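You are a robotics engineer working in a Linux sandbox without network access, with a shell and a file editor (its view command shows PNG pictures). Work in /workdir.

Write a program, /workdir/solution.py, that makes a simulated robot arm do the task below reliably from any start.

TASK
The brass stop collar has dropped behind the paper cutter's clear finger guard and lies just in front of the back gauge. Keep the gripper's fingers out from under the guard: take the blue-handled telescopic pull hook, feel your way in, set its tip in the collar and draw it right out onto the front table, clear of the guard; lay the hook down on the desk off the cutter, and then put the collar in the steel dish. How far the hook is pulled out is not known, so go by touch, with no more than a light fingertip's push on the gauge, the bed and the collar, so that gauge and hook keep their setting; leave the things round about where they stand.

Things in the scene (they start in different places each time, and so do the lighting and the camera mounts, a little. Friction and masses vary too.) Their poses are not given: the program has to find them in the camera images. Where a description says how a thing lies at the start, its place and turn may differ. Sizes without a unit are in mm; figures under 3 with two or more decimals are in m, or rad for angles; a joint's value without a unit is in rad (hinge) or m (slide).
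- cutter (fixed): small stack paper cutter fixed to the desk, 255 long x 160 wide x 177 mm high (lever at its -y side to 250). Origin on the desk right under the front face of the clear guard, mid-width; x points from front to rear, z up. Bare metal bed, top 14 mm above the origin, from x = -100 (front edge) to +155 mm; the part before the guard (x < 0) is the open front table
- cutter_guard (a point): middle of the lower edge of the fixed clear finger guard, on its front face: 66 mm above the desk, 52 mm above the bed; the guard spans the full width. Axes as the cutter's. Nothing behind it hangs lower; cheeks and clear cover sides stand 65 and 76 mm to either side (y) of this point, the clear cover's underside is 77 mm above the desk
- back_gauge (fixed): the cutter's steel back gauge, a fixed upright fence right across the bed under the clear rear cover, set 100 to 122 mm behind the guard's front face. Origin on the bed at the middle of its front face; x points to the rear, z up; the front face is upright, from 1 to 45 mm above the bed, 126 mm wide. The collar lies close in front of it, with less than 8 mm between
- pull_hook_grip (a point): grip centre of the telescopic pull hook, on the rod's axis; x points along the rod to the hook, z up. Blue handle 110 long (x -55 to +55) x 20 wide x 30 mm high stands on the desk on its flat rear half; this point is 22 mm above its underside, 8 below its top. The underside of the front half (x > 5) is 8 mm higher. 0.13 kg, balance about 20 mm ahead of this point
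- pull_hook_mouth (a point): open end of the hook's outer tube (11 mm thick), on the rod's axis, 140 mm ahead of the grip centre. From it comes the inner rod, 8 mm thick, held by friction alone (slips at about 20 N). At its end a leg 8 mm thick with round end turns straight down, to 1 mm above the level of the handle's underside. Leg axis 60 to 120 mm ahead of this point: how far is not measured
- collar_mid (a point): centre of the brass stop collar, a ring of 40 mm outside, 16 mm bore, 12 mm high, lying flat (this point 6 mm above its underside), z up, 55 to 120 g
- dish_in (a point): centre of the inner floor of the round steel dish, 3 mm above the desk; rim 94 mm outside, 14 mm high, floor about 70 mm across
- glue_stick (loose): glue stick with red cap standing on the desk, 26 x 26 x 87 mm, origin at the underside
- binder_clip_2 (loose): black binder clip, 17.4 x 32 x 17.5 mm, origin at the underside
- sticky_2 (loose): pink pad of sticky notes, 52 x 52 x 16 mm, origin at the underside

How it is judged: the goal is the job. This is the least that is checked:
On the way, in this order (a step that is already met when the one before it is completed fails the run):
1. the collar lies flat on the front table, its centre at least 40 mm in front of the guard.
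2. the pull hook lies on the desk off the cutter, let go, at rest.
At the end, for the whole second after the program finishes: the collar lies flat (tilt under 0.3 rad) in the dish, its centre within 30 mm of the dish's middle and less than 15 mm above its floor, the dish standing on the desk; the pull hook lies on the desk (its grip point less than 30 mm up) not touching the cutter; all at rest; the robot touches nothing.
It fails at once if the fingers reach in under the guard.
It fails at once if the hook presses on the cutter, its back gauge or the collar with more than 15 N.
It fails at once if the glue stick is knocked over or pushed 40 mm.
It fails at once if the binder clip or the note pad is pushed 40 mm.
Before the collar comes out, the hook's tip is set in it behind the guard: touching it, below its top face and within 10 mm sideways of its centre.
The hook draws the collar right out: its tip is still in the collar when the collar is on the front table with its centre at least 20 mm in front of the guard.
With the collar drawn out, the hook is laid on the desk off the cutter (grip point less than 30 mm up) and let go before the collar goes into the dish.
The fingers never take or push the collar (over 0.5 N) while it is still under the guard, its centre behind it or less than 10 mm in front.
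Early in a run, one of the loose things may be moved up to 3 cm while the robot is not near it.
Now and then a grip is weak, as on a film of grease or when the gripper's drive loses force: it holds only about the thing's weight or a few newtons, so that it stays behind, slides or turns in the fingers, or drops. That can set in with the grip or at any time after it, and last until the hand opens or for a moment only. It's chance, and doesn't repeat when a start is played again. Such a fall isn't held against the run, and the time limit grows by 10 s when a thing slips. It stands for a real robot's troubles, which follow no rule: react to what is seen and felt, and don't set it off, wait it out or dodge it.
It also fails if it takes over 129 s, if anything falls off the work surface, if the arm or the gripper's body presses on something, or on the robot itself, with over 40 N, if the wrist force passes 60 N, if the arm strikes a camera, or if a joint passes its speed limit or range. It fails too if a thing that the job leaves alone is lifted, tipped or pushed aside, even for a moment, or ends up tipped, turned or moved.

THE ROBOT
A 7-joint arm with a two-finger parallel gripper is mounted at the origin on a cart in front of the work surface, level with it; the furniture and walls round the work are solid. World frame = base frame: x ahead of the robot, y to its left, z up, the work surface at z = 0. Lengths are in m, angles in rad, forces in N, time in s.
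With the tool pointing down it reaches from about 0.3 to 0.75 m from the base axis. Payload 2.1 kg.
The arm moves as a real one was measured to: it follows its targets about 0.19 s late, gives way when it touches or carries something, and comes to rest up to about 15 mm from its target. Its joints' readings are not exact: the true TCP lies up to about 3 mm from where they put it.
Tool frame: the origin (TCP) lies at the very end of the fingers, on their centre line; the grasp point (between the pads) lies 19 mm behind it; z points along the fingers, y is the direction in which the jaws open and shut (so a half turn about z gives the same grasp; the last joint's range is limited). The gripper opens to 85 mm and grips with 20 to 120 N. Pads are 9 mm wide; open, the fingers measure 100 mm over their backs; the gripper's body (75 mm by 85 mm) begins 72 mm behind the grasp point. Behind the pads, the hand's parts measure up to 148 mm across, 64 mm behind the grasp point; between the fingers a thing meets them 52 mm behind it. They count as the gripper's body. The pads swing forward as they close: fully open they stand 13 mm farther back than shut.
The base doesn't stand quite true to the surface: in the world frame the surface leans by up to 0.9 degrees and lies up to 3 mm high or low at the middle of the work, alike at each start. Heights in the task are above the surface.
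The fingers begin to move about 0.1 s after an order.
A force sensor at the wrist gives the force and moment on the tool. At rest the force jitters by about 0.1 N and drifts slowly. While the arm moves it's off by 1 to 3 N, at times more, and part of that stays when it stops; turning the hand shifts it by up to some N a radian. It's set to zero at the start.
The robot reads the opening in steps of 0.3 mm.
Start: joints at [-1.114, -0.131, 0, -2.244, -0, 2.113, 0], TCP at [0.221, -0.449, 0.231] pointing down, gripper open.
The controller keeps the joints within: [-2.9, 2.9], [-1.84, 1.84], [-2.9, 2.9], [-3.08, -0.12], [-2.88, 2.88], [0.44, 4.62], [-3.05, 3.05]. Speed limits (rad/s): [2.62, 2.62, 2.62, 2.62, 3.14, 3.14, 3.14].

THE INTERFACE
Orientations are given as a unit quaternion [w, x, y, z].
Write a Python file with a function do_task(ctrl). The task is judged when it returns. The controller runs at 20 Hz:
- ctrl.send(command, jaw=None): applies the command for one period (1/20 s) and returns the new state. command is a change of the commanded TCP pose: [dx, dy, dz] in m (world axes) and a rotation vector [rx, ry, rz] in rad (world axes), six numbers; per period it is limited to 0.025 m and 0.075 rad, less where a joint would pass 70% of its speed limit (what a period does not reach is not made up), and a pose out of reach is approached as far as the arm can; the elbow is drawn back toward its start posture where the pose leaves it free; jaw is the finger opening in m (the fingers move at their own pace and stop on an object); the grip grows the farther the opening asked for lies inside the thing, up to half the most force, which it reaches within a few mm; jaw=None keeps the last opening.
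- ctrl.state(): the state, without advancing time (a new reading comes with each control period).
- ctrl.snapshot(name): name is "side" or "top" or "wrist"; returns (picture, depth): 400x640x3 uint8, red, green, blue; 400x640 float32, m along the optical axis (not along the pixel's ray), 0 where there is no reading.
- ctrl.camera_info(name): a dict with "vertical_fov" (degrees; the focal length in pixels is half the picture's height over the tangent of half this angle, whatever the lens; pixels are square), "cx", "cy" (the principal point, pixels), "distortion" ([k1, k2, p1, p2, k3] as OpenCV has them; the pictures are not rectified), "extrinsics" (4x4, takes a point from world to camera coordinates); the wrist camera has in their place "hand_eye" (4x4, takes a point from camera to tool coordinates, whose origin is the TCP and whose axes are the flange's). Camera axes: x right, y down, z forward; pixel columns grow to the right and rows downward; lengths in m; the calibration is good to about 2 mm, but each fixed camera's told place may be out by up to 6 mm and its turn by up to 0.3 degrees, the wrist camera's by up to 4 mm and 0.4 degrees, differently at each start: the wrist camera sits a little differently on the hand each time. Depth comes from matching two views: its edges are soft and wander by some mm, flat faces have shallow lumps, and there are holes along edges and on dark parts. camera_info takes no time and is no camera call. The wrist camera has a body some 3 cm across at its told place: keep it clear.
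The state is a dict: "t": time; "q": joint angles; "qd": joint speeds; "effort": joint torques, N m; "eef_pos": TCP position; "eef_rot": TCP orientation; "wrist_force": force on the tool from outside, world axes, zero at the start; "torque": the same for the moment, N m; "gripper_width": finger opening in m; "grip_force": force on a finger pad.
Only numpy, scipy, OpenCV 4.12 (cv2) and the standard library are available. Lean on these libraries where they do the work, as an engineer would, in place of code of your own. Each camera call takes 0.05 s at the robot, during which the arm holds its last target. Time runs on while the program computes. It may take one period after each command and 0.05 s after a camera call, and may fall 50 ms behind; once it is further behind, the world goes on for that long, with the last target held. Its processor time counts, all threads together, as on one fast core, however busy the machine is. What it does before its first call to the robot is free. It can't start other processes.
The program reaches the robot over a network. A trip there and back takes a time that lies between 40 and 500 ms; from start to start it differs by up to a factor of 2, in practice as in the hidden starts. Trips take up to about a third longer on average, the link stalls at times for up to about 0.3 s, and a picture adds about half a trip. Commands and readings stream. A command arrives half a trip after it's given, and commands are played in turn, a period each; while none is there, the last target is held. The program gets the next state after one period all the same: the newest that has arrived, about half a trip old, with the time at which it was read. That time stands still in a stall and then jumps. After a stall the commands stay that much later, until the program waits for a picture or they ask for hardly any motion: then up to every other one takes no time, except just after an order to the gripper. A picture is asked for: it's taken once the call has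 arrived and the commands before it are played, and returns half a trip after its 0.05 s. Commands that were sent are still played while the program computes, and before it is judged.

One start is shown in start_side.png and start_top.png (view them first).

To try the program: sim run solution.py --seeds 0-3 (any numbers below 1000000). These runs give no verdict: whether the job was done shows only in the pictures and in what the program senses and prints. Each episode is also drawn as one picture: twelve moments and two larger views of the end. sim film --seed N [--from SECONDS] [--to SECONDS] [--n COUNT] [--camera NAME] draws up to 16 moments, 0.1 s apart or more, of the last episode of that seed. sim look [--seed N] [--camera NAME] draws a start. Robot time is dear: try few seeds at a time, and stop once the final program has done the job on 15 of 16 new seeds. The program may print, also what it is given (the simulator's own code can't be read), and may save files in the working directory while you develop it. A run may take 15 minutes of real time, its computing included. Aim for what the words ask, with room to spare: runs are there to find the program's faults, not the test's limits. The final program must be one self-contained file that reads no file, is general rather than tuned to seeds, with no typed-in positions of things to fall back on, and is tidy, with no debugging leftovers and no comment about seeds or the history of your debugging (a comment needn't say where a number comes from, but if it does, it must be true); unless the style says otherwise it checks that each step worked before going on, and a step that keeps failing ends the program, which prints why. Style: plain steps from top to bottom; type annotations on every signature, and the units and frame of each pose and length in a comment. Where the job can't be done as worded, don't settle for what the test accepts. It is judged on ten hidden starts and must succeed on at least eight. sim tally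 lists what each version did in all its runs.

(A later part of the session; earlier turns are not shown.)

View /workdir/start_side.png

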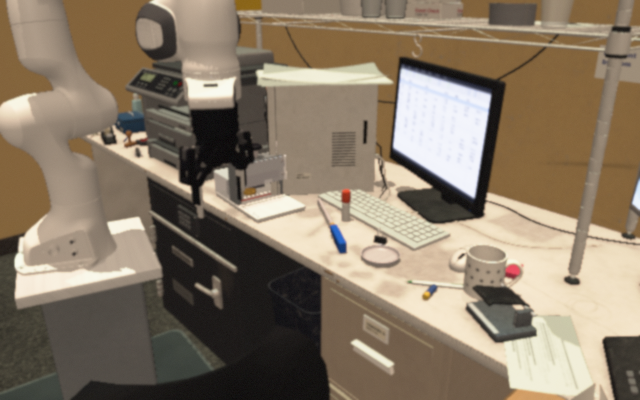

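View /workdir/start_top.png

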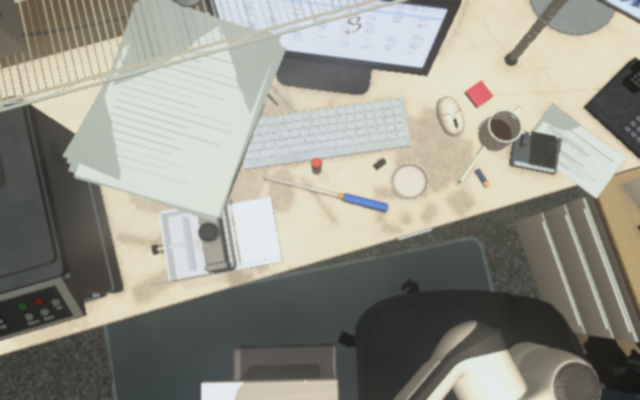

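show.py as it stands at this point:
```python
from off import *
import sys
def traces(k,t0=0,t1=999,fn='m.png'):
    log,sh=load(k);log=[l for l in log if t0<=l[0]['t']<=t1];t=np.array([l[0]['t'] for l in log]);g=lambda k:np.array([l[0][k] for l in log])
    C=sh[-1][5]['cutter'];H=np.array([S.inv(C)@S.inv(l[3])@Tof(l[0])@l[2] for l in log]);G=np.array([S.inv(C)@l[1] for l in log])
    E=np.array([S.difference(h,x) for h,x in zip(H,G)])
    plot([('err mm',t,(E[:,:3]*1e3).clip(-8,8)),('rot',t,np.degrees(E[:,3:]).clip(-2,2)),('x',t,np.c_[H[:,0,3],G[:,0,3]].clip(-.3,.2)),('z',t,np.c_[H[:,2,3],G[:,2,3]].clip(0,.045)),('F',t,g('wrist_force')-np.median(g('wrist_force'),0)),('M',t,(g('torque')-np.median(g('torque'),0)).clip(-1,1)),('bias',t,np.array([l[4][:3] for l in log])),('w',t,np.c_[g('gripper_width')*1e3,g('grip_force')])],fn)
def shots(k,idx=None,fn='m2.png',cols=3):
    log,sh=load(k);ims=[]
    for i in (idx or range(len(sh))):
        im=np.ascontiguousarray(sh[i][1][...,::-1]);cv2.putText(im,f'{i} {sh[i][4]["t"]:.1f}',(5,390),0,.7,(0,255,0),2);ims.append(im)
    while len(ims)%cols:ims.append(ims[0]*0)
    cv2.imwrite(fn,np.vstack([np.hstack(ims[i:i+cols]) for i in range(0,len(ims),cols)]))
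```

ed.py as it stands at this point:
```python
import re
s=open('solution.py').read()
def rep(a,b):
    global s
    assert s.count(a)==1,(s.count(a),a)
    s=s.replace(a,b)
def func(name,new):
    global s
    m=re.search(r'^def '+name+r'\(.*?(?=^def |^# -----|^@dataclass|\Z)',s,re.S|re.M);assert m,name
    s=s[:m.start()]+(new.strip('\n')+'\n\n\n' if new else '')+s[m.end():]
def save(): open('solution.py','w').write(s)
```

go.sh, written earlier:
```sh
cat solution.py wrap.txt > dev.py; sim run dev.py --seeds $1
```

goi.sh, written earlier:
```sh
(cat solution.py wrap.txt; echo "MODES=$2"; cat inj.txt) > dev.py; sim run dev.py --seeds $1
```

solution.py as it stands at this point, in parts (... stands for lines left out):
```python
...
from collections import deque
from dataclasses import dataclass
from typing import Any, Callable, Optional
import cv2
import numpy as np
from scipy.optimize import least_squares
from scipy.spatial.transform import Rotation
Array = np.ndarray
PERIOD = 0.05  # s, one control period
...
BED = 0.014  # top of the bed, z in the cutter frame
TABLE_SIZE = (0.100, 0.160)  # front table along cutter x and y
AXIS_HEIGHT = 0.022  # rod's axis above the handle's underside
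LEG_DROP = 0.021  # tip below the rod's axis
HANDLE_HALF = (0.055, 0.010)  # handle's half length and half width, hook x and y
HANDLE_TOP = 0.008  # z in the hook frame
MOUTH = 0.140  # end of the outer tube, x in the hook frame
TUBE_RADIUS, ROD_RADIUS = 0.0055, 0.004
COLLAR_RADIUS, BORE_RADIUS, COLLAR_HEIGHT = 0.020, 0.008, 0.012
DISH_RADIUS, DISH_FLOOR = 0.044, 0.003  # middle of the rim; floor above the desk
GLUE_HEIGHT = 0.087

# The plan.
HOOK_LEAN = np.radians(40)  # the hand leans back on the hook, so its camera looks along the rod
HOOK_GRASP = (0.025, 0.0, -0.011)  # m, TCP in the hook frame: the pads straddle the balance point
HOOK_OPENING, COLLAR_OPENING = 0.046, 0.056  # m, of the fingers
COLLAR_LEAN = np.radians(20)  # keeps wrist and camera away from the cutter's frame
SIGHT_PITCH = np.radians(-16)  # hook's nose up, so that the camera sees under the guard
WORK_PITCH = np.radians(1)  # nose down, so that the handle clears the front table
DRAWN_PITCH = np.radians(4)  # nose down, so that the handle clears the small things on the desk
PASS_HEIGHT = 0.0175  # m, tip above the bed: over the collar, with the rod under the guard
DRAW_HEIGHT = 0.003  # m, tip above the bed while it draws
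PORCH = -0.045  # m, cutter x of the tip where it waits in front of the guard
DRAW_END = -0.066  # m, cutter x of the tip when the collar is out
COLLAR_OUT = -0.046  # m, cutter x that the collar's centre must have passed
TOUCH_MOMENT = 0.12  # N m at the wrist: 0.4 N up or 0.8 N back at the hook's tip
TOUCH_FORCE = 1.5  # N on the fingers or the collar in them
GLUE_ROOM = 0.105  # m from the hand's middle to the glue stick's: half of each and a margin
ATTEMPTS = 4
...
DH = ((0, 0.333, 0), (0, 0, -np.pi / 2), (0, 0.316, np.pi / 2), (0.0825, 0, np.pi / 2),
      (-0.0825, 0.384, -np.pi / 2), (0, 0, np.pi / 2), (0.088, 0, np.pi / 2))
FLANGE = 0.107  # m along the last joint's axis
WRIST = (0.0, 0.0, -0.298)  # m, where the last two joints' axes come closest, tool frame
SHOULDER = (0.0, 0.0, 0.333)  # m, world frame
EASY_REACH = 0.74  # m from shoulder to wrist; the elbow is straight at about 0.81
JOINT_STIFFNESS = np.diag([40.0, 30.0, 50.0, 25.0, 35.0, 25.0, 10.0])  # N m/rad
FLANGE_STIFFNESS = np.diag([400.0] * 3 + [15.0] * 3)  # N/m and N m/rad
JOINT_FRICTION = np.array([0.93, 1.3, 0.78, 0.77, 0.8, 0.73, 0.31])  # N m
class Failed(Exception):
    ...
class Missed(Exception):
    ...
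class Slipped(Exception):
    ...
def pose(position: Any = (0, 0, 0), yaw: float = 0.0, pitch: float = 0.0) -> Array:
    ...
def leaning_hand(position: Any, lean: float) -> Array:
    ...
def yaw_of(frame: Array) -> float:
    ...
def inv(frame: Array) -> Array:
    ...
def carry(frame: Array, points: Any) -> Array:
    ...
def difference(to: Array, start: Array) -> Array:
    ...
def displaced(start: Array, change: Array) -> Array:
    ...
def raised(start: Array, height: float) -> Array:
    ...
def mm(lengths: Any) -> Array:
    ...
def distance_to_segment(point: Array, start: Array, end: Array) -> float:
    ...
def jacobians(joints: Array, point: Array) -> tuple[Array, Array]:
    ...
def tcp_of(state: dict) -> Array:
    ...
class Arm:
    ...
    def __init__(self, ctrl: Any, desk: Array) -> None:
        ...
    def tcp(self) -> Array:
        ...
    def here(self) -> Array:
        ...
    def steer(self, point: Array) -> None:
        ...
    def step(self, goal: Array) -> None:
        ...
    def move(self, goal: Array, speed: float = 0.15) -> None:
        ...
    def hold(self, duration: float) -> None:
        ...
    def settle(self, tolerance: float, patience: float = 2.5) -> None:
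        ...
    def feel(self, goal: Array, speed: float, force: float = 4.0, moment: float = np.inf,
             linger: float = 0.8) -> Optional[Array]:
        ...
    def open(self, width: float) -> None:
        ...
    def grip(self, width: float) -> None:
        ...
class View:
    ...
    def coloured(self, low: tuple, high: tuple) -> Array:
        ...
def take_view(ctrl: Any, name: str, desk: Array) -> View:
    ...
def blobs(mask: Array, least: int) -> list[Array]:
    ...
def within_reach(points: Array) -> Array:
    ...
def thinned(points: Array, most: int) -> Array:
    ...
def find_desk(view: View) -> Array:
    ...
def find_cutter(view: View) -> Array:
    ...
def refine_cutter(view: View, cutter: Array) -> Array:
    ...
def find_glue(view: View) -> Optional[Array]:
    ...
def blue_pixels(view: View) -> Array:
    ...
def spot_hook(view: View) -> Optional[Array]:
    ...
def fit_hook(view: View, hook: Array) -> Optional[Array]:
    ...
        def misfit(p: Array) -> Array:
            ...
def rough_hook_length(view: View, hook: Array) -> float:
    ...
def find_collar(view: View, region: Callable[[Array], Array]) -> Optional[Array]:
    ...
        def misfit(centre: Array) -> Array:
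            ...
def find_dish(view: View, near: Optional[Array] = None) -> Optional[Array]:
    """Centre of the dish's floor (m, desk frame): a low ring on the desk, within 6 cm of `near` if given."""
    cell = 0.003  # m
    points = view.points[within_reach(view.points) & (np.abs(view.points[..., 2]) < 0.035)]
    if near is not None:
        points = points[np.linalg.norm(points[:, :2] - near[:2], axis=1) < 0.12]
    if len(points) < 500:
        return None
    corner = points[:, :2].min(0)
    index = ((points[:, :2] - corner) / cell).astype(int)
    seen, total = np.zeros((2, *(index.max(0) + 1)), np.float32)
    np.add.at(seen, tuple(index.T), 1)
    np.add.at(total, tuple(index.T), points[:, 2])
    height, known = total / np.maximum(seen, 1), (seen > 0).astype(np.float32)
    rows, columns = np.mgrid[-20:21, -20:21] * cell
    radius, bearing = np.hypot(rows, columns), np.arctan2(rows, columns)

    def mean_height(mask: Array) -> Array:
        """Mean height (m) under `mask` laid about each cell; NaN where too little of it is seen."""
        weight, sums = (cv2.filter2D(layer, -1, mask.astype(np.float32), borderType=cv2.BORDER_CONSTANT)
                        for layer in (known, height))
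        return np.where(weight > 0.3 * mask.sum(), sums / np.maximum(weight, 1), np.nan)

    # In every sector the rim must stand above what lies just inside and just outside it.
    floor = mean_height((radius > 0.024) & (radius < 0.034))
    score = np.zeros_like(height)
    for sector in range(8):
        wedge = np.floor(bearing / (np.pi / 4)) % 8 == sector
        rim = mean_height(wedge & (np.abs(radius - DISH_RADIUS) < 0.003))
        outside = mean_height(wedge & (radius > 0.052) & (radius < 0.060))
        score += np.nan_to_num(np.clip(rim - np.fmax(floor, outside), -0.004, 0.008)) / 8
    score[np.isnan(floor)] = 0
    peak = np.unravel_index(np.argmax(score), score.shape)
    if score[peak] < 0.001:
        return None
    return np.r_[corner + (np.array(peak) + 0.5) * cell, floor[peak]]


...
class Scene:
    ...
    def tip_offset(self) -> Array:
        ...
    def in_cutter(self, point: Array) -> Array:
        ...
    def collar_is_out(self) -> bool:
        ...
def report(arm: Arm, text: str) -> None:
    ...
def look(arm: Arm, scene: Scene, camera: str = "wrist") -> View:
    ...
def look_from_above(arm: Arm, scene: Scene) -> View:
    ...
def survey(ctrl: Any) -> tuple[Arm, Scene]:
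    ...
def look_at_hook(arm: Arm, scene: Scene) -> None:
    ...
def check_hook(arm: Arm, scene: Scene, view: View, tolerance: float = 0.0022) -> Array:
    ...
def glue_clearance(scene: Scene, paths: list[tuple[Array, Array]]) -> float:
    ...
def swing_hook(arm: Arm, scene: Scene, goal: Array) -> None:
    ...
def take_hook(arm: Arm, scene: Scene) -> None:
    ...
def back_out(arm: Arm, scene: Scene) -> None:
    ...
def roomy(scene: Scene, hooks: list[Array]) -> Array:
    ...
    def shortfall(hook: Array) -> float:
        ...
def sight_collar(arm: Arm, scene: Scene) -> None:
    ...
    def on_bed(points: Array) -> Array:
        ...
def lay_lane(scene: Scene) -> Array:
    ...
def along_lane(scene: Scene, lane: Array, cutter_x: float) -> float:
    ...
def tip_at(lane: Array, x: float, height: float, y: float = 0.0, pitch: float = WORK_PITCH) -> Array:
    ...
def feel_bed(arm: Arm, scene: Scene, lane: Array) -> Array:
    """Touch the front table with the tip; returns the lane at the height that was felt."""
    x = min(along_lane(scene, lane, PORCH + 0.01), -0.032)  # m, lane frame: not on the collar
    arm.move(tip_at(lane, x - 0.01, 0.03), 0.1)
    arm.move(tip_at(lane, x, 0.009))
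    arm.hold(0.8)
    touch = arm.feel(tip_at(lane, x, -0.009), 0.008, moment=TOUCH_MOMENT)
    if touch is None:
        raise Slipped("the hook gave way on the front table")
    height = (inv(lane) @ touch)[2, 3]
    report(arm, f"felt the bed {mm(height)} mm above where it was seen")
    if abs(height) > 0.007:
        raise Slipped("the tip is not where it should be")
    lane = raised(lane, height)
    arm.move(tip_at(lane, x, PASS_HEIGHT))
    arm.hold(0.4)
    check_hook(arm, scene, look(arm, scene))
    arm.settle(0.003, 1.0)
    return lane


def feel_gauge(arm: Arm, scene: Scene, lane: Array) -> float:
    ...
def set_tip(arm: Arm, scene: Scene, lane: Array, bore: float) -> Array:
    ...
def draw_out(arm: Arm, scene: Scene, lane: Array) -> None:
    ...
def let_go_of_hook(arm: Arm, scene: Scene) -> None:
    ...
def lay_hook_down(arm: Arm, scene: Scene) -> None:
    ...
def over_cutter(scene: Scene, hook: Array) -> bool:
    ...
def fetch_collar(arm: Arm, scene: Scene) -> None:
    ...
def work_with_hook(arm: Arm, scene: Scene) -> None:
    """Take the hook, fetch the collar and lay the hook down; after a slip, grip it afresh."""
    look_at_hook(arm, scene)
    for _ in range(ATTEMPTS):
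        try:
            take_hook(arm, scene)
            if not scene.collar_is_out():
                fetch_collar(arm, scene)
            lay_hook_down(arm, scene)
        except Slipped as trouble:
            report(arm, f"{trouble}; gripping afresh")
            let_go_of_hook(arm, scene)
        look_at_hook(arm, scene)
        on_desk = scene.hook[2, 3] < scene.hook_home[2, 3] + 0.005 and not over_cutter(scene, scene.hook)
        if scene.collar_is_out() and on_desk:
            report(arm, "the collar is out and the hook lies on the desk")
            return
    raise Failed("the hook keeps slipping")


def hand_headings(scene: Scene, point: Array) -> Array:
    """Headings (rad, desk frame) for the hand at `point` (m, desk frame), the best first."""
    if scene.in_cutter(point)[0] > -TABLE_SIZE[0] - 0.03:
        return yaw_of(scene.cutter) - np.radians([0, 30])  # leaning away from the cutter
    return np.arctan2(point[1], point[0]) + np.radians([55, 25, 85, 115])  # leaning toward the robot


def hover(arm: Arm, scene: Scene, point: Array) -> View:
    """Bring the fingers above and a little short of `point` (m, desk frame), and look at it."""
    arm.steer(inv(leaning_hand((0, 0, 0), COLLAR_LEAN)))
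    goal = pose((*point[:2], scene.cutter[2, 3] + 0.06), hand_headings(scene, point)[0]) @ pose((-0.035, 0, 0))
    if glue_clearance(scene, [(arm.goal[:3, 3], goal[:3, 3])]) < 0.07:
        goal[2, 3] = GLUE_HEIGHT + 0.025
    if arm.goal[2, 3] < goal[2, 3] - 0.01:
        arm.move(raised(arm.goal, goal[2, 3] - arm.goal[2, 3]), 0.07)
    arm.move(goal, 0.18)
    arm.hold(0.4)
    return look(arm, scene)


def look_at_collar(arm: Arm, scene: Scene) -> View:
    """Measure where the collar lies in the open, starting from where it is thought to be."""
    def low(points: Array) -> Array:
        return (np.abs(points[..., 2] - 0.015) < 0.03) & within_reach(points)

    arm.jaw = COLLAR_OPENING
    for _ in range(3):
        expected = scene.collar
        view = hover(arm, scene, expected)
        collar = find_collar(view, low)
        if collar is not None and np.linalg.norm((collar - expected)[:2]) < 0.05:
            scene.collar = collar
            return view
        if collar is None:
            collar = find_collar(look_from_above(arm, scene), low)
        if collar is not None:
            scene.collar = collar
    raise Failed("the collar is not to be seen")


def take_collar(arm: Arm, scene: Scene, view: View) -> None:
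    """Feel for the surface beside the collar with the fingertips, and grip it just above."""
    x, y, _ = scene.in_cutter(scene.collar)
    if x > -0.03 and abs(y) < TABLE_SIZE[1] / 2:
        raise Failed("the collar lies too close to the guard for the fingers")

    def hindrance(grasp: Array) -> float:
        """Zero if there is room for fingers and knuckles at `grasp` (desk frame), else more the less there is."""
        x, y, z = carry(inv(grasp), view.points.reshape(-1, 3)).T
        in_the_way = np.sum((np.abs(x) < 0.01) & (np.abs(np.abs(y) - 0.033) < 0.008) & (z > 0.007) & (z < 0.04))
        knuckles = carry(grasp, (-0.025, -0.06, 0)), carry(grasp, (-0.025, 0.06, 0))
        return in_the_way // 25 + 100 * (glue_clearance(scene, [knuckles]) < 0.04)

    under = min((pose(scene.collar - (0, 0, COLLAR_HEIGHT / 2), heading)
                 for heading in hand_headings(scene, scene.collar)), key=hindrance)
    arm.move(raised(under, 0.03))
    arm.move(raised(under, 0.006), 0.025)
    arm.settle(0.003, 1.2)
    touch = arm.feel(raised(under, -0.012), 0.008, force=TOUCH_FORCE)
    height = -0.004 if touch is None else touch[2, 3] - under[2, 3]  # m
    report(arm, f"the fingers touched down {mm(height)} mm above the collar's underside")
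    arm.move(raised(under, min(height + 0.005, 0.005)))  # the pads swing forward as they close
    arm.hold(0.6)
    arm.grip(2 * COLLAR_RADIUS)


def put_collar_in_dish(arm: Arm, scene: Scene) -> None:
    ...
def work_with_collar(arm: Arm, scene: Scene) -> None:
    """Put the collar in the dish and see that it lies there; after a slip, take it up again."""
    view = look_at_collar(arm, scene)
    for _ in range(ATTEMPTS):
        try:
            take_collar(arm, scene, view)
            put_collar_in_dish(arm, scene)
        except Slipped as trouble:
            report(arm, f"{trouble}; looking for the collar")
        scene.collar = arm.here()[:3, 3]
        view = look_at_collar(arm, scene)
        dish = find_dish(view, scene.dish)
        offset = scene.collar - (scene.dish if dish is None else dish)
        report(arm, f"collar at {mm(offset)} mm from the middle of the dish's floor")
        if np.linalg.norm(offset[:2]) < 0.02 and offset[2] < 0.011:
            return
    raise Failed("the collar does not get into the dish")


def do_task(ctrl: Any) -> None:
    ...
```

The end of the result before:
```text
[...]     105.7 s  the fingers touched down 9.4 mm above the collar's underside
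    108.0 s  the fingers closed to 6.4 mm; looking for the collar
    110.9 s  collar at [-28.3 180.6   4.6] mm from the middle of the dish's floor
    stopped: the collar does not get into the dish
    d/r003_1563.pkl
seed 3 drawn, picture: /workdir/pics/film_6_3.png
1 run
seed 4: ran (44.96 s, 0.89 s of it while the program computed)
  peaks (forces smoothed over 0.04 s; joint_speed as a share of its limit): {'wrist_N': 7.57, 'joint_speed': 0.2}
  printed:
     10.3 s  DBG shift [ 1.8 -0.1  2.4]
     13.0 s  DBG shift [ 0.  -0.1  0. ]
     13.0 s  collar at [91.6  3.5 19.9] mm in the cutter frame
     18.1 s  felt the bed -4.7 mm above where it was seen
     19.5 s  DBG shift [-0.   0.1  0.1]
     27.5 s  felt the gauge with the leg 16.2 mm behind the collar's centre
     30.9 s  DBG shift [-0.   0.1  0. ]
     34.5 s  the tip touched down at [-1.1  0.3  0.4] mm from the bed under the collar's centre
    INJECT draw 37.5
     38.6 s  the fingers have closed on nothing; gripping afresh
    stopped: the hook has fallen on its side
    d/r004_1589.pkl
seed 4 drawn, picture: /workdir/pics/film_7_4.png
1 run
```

```bash
cd /workdir; python3 -c "
from show import *
n=len(load(3)[1]);print(n);shots(3,[2,3,4]+list(range(n-6,n)));n=len(load(4)[1]);shots(4,range(n-3,n),'m3.png')
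for k in (3,4):
  log,sh=load(k);sc=sh[-1][5];print(sc['hook_home'][:3,3],sc['cutter'][:3,3])
v=view(sh[-1],log[0][3]);r=S.spot_hook(v);print(r,S.fit_hook(v,r))
"; sim film --seed 4 --from 37 --to 40 --n 12 --camera wrist
```

View /workdir/m2.png

View /workdir/m3.png

```text
18
[ 0.5094 -0.2882  0.0193] [ 0.4869  0.0412 -0.0002]
[ 0.5113 -0.274   0.0254] [0.4972 0.0598 0.0046]
[[ 0.0322 -0.9995  0.      0.5325]
 [ 0.9995  0.0322  0.     -0.2041]
 [ 0.      0.      1.      0.0181]
 [ 0.      0.      0.      1.    ]] [[-0.1159 -0.9933  0.0046  0.5377]
 [ 0.9921 -0.116  -0.0483 -0.203 ]
 [ 0.0485 -0.001   0.9988  0.0153]
 [ 0.      0.      0.      1.    ]]
picture: /workdir/pics/part_0_4.png
```

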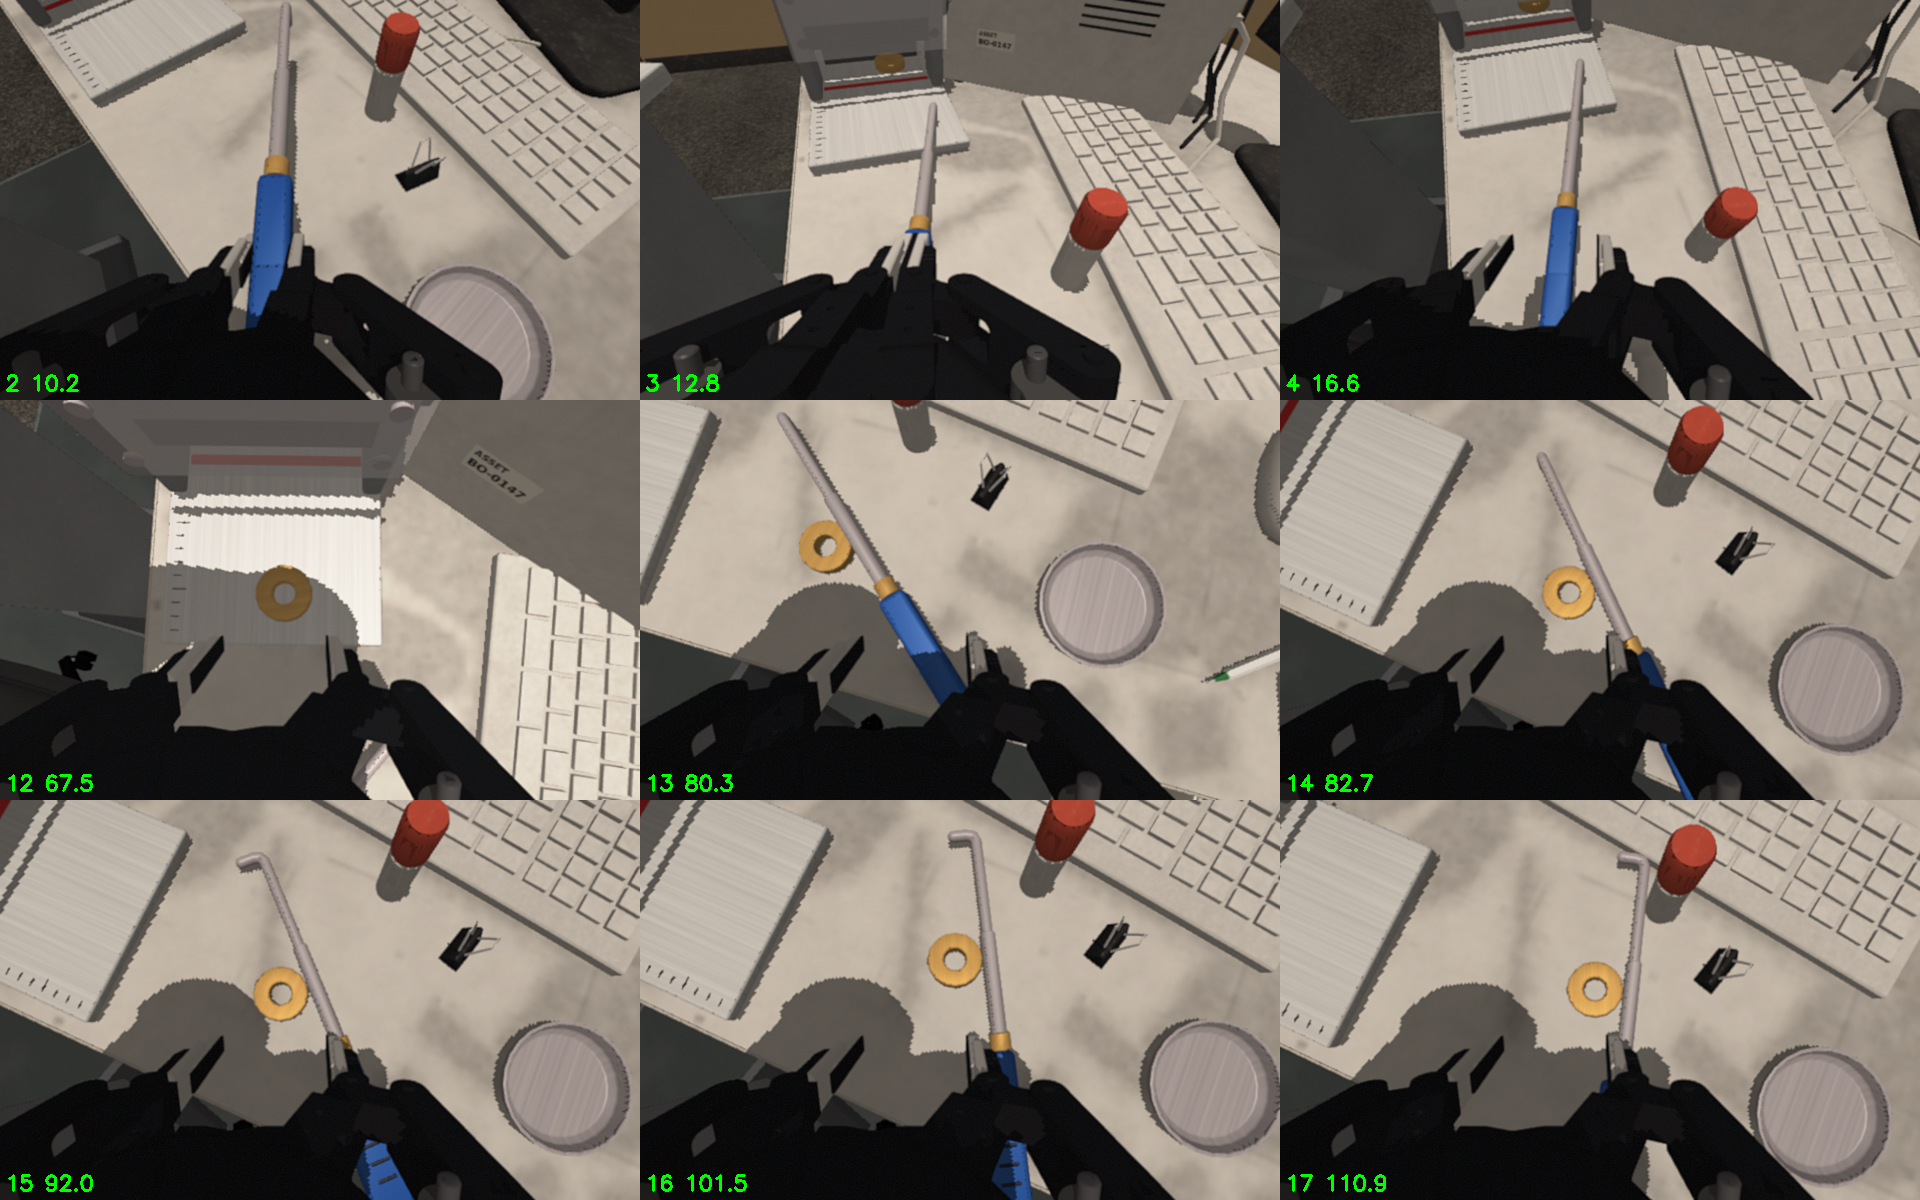

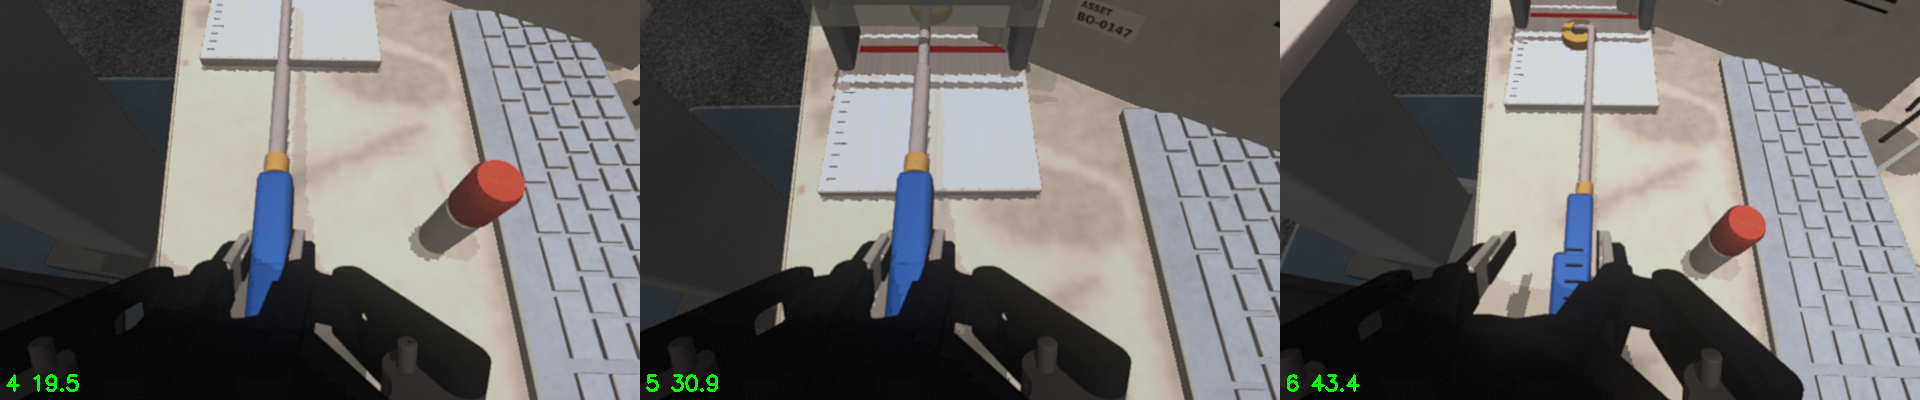

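```bash
cd /workdir; python3 - <<'E'
from ed import *
rep("(0.025, 0.0, -0.011)","(0.025, 0.0, -0.012)")
rep("DRAWN_PITCH = np.radians(4) ","DRAWN_PITCH = np.radians(2.5) ")
rep("tip_at(lane, x, -0.009), 0.008","tip_at(lane, x, -0.012), 0.008")
rep("arm.move(tip_at(lane, x, 0.009))","arm.move(tip_at(lane, x, 0.007))")
rep('''    if abs(height) > 0.007:
        raise Slipped("the tip is not where it should be")
''','')
func('hand_headings','''
def near_cutter(scene: Scene, point: Array) -> bool:
    """Whether a hand at `point` (m, desk frame) has to lean away from the cutter."""
    return scene.in_cutter(point)[0] > -TABLE_SIZE[0] - 0.05


def bearing(point: Array) -> float:
    """Direction (rad) of `point` (m, desk frame) from the robot's base."""
    return float(np.arctan2(point[1], point[0]))
''')
func('hover','''
def hover(arm: Arm, scene: Scene, point: Array) -> View:
    """Bring the fingers above and a little short of `point` (m, desk frame), and look at it."""
    # Away from the cutter the hand leans toward the robot's base, which spares the arm's reach.
    heading = yaw_of(scene.cutter) if near_cutter(scene, point) else bearing(point) + np.radians(55)
    goal = pose((*point[:2], scene.cutter[2, 3] + 0.06), heading) @ pose((-0.035, 0, 0))
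    if glue_clearance(scene, [(arm.goal[:3, 3], goal[:3, 3])]) < 0.07:
        goal[2, 3] = GLUE_HEIGHT + 0.025
    if arm.goal[2, 3] < goal[2, 3] - 0.01:
        arm.move(raised(arm.goal, goal[2, 3] - arm.goal[2, 3]), 0.07)
    arm.move(goal, 0.18)
    arm.hold(0.4)
    return look(arm, scene)
''')
rep('''    arm.jaw = COLLAR_OPENING
    for _ in range(3):''','''    arm.steer(inv(leaning_hand((0, 0, 0), COLLAR_LEAN)))
    arm.jaw = COLLAR_OPENING
    for _ in range(3):''')
rep("np.linalg.norm((collar - expected)[:2]) < 0.05","np.linalg.norm((collar - expected)[:2]) < 0.08")
func('take_collar','''
def choose_collar_grasp(scene: Scene, view: View) -> tuple[Array, float]:
    """Pose (desk frame) under the collar with room for the fingers along its y axis, and the hand's lean (rad)."""
    if near_cutter(scene, scene.collar):
        lean, headings = COLLAR_LEAN, yaw_of(scene.cutter) - np.radians([0, 15, 30])
    else:
        lean, headings = 0.0, bearing(scene.collar) + np.radians([55, 35, 75, 15, 95, 115, 135, 155, 175])
    underside = scene.collar - (0, 0, COLLAR_HEIGHT / 2)
    around = view.points[np.abs(np.linalg.norm(view.points[..., :2] - underside[:2], axis=-1) - 0.036) < 0.012]

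    def hindrance(grasp: Array) -> float:
        """Zero if there is room for fingers and knuckles at `grasp`, else more the less there is."""
        x, _, z = carry(inv(grasp), around).T
        in_the_way = np.sum((np.abs(x) < 0.014) & (z > 0.006) & (z < 0.04))
        knuckles = tuple(carry(grasp, (-0.075 * np.sin(lean), side, 0)) for side in (-0.06, 0.06))
        return in_the_way // 15 + 100 * (glue_clearance(scene, [knuckles]) < 0.04)

    return min((pose(underside, heading) for heading in headings), key=hindrance), lean


def take_collar(arm: Arm, scene: Scene, view: View) -> None:
    """Feel for the surface beside the collar with the fingertips, and grip it just above."""
    x, y, _ = scene.in_cutter(scene.collar)
    if x > -0.03 and abs(y) < TABLE_SIZE[1] / 2:
        raise Failed("the collar lies too close to the guard for the fingers")
    under, lean = choose_collar_grasp(scene, view)
    arm.steer(inv(leaning_hand((0, 0, 0), lean)))
    if not near_cutter(scene, scene.collar):  # turn the hand above the things on the desk
        arm.move(raised(under, max(arm.goal[2, 3] - under[2, 3], 0.05)))
    arm.move(raised(under, 0.025))
    arm.move(raised(under, 0.006), 0.025)
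    arm.settle(0.003, 1.2)
    touch = arm.feel(raised(under, -0.012), 0.008, force=TOUCH_FORCE)
    height = -0.004 if touch is None else touch[2, 3] - under[2, 3]  # m
    report(arm, f"the fingers touched down {mm(height)} mm above the collar's underside")
    if height > 0.007:
        raise Missed("a finger came down on something")
    arm.move(raised(under, min(height + 0.005, 0.006)))  # the pads swing forward as they close
    arm.hold(0.6)
    arm.grip(2 * COLLAR_RADIUS)

    # A collar that has fallen under the hook's rod is slid clear of it before it is lifted.
    x, y, _ = carry(inv(scene.hook), scene.collar)
    if HANDLE_HALF[0] < x < scene.hook_length and abs(y) < 0.03:
        aside = scene.hook[:3, 1] * (np.copysign(0.035, y) - y)
        arm.move(pose(aside + (0, 0, 0.002)) @ arm.goal, 0.03)
''')
rep('''        except Slipped as trouble:
            report(arm, f"{trouble}; looking for the collar")''','''        except (Slipped, Missed) as trouble:
            report(arm, f"{trouble}; looking for the collar")''')
rep('''    radius, bearing = np.hypot(rows, columns), np.arctan2(rows, columns)''','''    radius, angle = np.hypot(rows, columns), np.arctan2(rows, columns)''')
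rep("np.floor(bearing / (np.pi / 4))","np.floor(angle / (np.pi / 4))")
save()
E
sh goi.sh 3 "[('carry',)]"; sh go.sh 5-10
```

```text
seed 3: ran (96.2 s, 1.52 s of it while the program computed)
  peaks (forces smoothed over 0.04 s; joint_speed as a share of its limit): {'wrist_N': 8.39, 'joint_speed': 0.32}
  printed:
     10.2 s  DBG shift [ 1.1  0.4 -0.7]
     12.9 s  DBG shift [ 0.5 -0.  -0.1]
     12.9 s  collar at [ 79.6 -20.7  19.5] mm in the cutter frame
     17.7 s  felt the bed -3.0 mm above where it was seen
     19.4 s  DBG shift [-0.3 -0.2  0.1]
     27.3 s  felt the gauge with the leg 17.7 mm behind the collar's centre
     30.9 s  DBG shift [0.2 0.1 0. ]
     34.6 s  the tip touched down at [-0.6  0.1 -0.2] mm from the bed under the collar's centre
     41.2 s  DBG shift [-0.2 -0.1  0. ]
     44.3 s  DBG shift [ 0.3 -0.1  0.1]
     44.3 s  collar at [-62.6  -8.2  18.7] mm in the cutter frame
     52.1 s  the collar is out and the hook lies on the desk
     60.0 s  the fingers touched down -2.1 mm above the collar's underside
    INJECT carry 63.75
     65.1 s  the fingers have closed on nothing; looking for the collar
     70.2 s  collar at [-76.6 204.4   5.1] mm from the middle of the dish's floor
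     78.1 s  the fingers touched down -3.6 mm above the collar's underside
     94.5 s  collar at [ 1.  -0.7  5.8] mm from the middle of the dish's floor
     94.5 s  done
    d/r005_1668.pkl
seed 3 drawn, picture: /workdir/pics/film_8_3.png
1 run
seed 5: ran (78.63 s, 1.33 s of it while the program computed)
  peaks (forces smoothed over 0.04 s; joint_speed as a share of its limit): {'wrist_N': 9.36, 'joint_speed': 0.21}
  printed:
     10.5 s  DBG shift [-0.2 -1.3 -0.1]
     13.5 s  DBG shift [ 0.2  0.2 -0.3]
     13.5 s  collar at [ 84.4 -14.8  19.6] mm in the cutter frame
     18.2 s  felt the bed -3.7 mm above where it was seen
     20.0 s  DBG shift [-0.   0.  -0.1]
     28.5 s  felt the gauge with the leg 20.7 mm behind the collar's centre
     32.0 s  DBG shift [-0.   0.2 -0. ]
     35.9 s  the tip touched down at [ 0.   0.  -0.6] mm from the bed under the collar's centre
     42.7 s  DBG shift [-0.   0.2 -0.1]
     46.0 s  DBG shift [ 0.   0.1 -0.1]
     46.0 s  collar at [-64.3  16.7  19.6] mm in the cutter frame
     54.4 s  the collar is out and the hook lies on the desk
     62.1 s  the fingers touched down 0.2 mm above the collar's underside
     77.0 s  collar at [8.3 0.1 4.8] mm from the middle of the dish's floor
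     77.0 s  done
    d/r008_1693.pkl
seed 6: ran (78.46 s, 1.34 s of it while the program computed)
  peaks (forces smoothed over 0.04 s; joint_speed as a share of its limit): {'wrist_N': 8.51, 'joint_speed': 0.21}
  printed:
     10.3 s  DBG shift [-0.4 -1.2 -1. ]
     13.0 s  DBG shift [ 0. -0.  0.]
     13.0 s  collar at [ 99.  -19.4  19.4] mm in the cutter frame
     17.6 s  felt the bed -2.9 mm above where it was seen
     19.4 s  DBG shift [0.  0.1 0. ]
     28.1 s  felt the gauge with the leg 19.0 mm behind the collar's centre
     31.6 s  DBG shift [ 0.  -0.  -0.3]
     35.3 s  the tip touched down at [-0.1  0.   0.4] mm from the bed under the collar's centre
     42.2 s  DBG shift [0.  0.1 0. ]
     45.5 s  DBG shift [ 0.1 -0.1 -0.1]
     45.5 s  collar at [-63.6  -3.   18.6] mm in the cutter frame
     53.5 s  the collar is out and the hook lies on the desk
     61.4 s  the fingers touched down -3.9 mm above the collar's underside
     76.8 s  collar at [ 4.  -1.6  5.5] mm from the middle of the dish's floor
     76.8 s  done
    d/r006_1695.pkl
seed 7: ran (74.35 s, 1.48 s of it while the program computed)
  peaks (forces smoothed over 0.04 s; joint_speed as a share of its limit): {'wrist_N': 7.33, 'joint_speed': 0.2}
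  printed:
      9.7 s  DBG shift [ 0.4  1.1 -1. ]
     12.6 s  DBG shift [ 0.1 -0.  -0.1]
     12.6 s  collar at [83.9 10.6 19.2] mm in the cutter frame
     17.3 s  felt the bed -2.9 mm above where it was seen
     18.8 s  DBG shift [0.  0.1 0.1]
     26.7 s  felt the gauge with the leg 16.3 mm behind the collar's centre
     29.6 s  DBG shift [0. 0. 0.]
     33.5 s  the tip touched down at [-1.   0.2 -1. ] mm from the bed under the collar's centre
     39.7 s  DBG shift [0.  0.2 0. ]
     43.0 s  DBG shift [ 0.1  0.1 -0. ]
     43.0 s  collar at [-60.   17.   19.2] mm in the cutter frame
     51.1 s  the collar is out and the hook lies on the desk
     58.5 s  the fingers touched down -0.7 mm above the collar's underside
     72.7 s  collar at [5.5 2.1 5.5] mm from the middle of the dish's floor
     72.7 s  done
    d/r007_1698.pkl
seed 8: ran (77.55 s, 1.27 s of it while the program computed)
  peaks (forces smoothed over 0.04 s; joint_speed as a share of its limit): {'wrist_N': 8.7, 'joint_speed': 0.21}
  printed:
     10.6 s  DBG shift [1.7 0.4 1.6]
     13.6 s  DBG shift [ 0.  -0.1 -0. ]
     13.6 s  collar at [93.8  1.9 19.6] mm in the cutter frame
     18.3 s  felt the bed -2.4 mm above where it was seen
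     19.9 s  DBG shift [-0.  -0.   0.1]
     28.8 s  felt the gauge with the leg 22.2 mm behind the collar's centre
     32.2 s  DBG shift [-0.  -0.1 -0.1]
     36.0 s  the tip touched down at [ 0.6  0.4 -0.9] mm from the bed under the collar's centre
     42.7 s  DBG shift [ 0.  -0.   0.1]
     45.9 s  DBG shift [-0. -0.  0.]
     45.9 s  collar at [-63.5  27.7  20.1] mm in the cutter frame
     54.0 s  the collar is out and the hook lies on the desk
     61.8 s  the fingers touched down -1.3 mm above the collar's underside
     75.9 s  collar at [1.3 0.  5.8] mm from the middle of the dish's floor
     75.9 s  done
    d/r009_1699.pkl
seed 9: ran (78.33 s, 1.31 s of it while the program computed)
  peaks (forces smoothed over 0.04 s; joint_speed as a share of its limit): {'wrist_N': 8.27, 'joint_speed': 0.2}
  printed:
     10.2 s  DBG shift [ 0.5 -2.5 -2. ]
     12.9 s  DBG shift [-0. -0. -0.]
     12.9 s  collar at [98.8 17.9 21.5] mm in the cutter frame
     17.6 s  felt the bed -2.8 mm above where it was seen
     19.2 s  DBG shift [ 0.  -0.1  0. ]
     28.1 s  felt the gauge with the leg 20.4 mm behind the collar's centre
     31.7 s  DBG shift [-0.1 -0.   0. ]
     35.4 s  the tip touched down at [ 0.5  0.2 -0.2] mm from the bed under the collar's centre
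     42.3 s  DBG shift [-0.  -0.1  0.1]
     45.7 s  DBG shift [ 0.  -0.2  0.1]
     45.7 s  collar at [-64.5  21.9  19.7] mm in the cutter frame
     53.8 s  the collar is out and the hook lies on the desk
     61.5 s  the fingers touched down -1.7 mm above the collar's underside
     76.5 s  collar at [ 5.  -2.3  5.6] mm from the middle of the dish's floor
     76.5 s  done
    d/r010_1734.pkl
seed 10: ran (77.2 s, 1.44 s of it while the program computed)
  peaks (forces smoothed over 0.04 s; joint_speed as a share of its limit): {'wrist_N': 9.8, 'joint_speed': 0.2}
  printed:
     10.8 s  DBG shift [-0.4  2.3 -2.2]
     13.7 s  DBG shift [0.6 0.1 0. ]
     13.7 s  collar at [86.7 28.2 19.8] mm in the cutter frame
     18.4 s  felt the bed -3.3 mm above where it was seen
     20.2 s  DBG shift [-0.4  0.1  0.1]
     28.3 s  felt the gauge with the leg 17.5 mm behind the collar's centre
     31.8 s  DBG shift [ 0.3 -0.1 -0. ]
     35.6 s  the tip touched down at [-0.9  0.4 -0.8] mm from the bed under the collar's centre
     42.1 s  DBG shift [-0.4  0.   0.1]
     45.4 s  DBG shift [0.3 0.  0. ]
     45.4 s  collar at [-59.7  30.4  19.9] mm in the cutter frame
     53.5 s  the collar is out and the hook lies on the desk
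     61.0 s  the fingers touched down 1.7 mm above the collar's underside
     75.5 s  collar at [3.4 3.6 5.6] mm from the middle of the dish's floor
     75.5 s  done
    d/r011_1742.pkl
seed 5 drawn, picture: /workdir/pics/film_14_5.png
seed 6 drawn, picture: /workdir/pics/film_14_6.png
seed 7 drawn, picture: /workdir/pics/film_14_7.png
seed 8 drawn, picture: /workdir/pics/film_14_8.png
seed 9 drawn, picture: /workdir/pics/film_14_9.png
seed 10 drawn, picture: /workdir/pics/film_14_10.png
6 run
```

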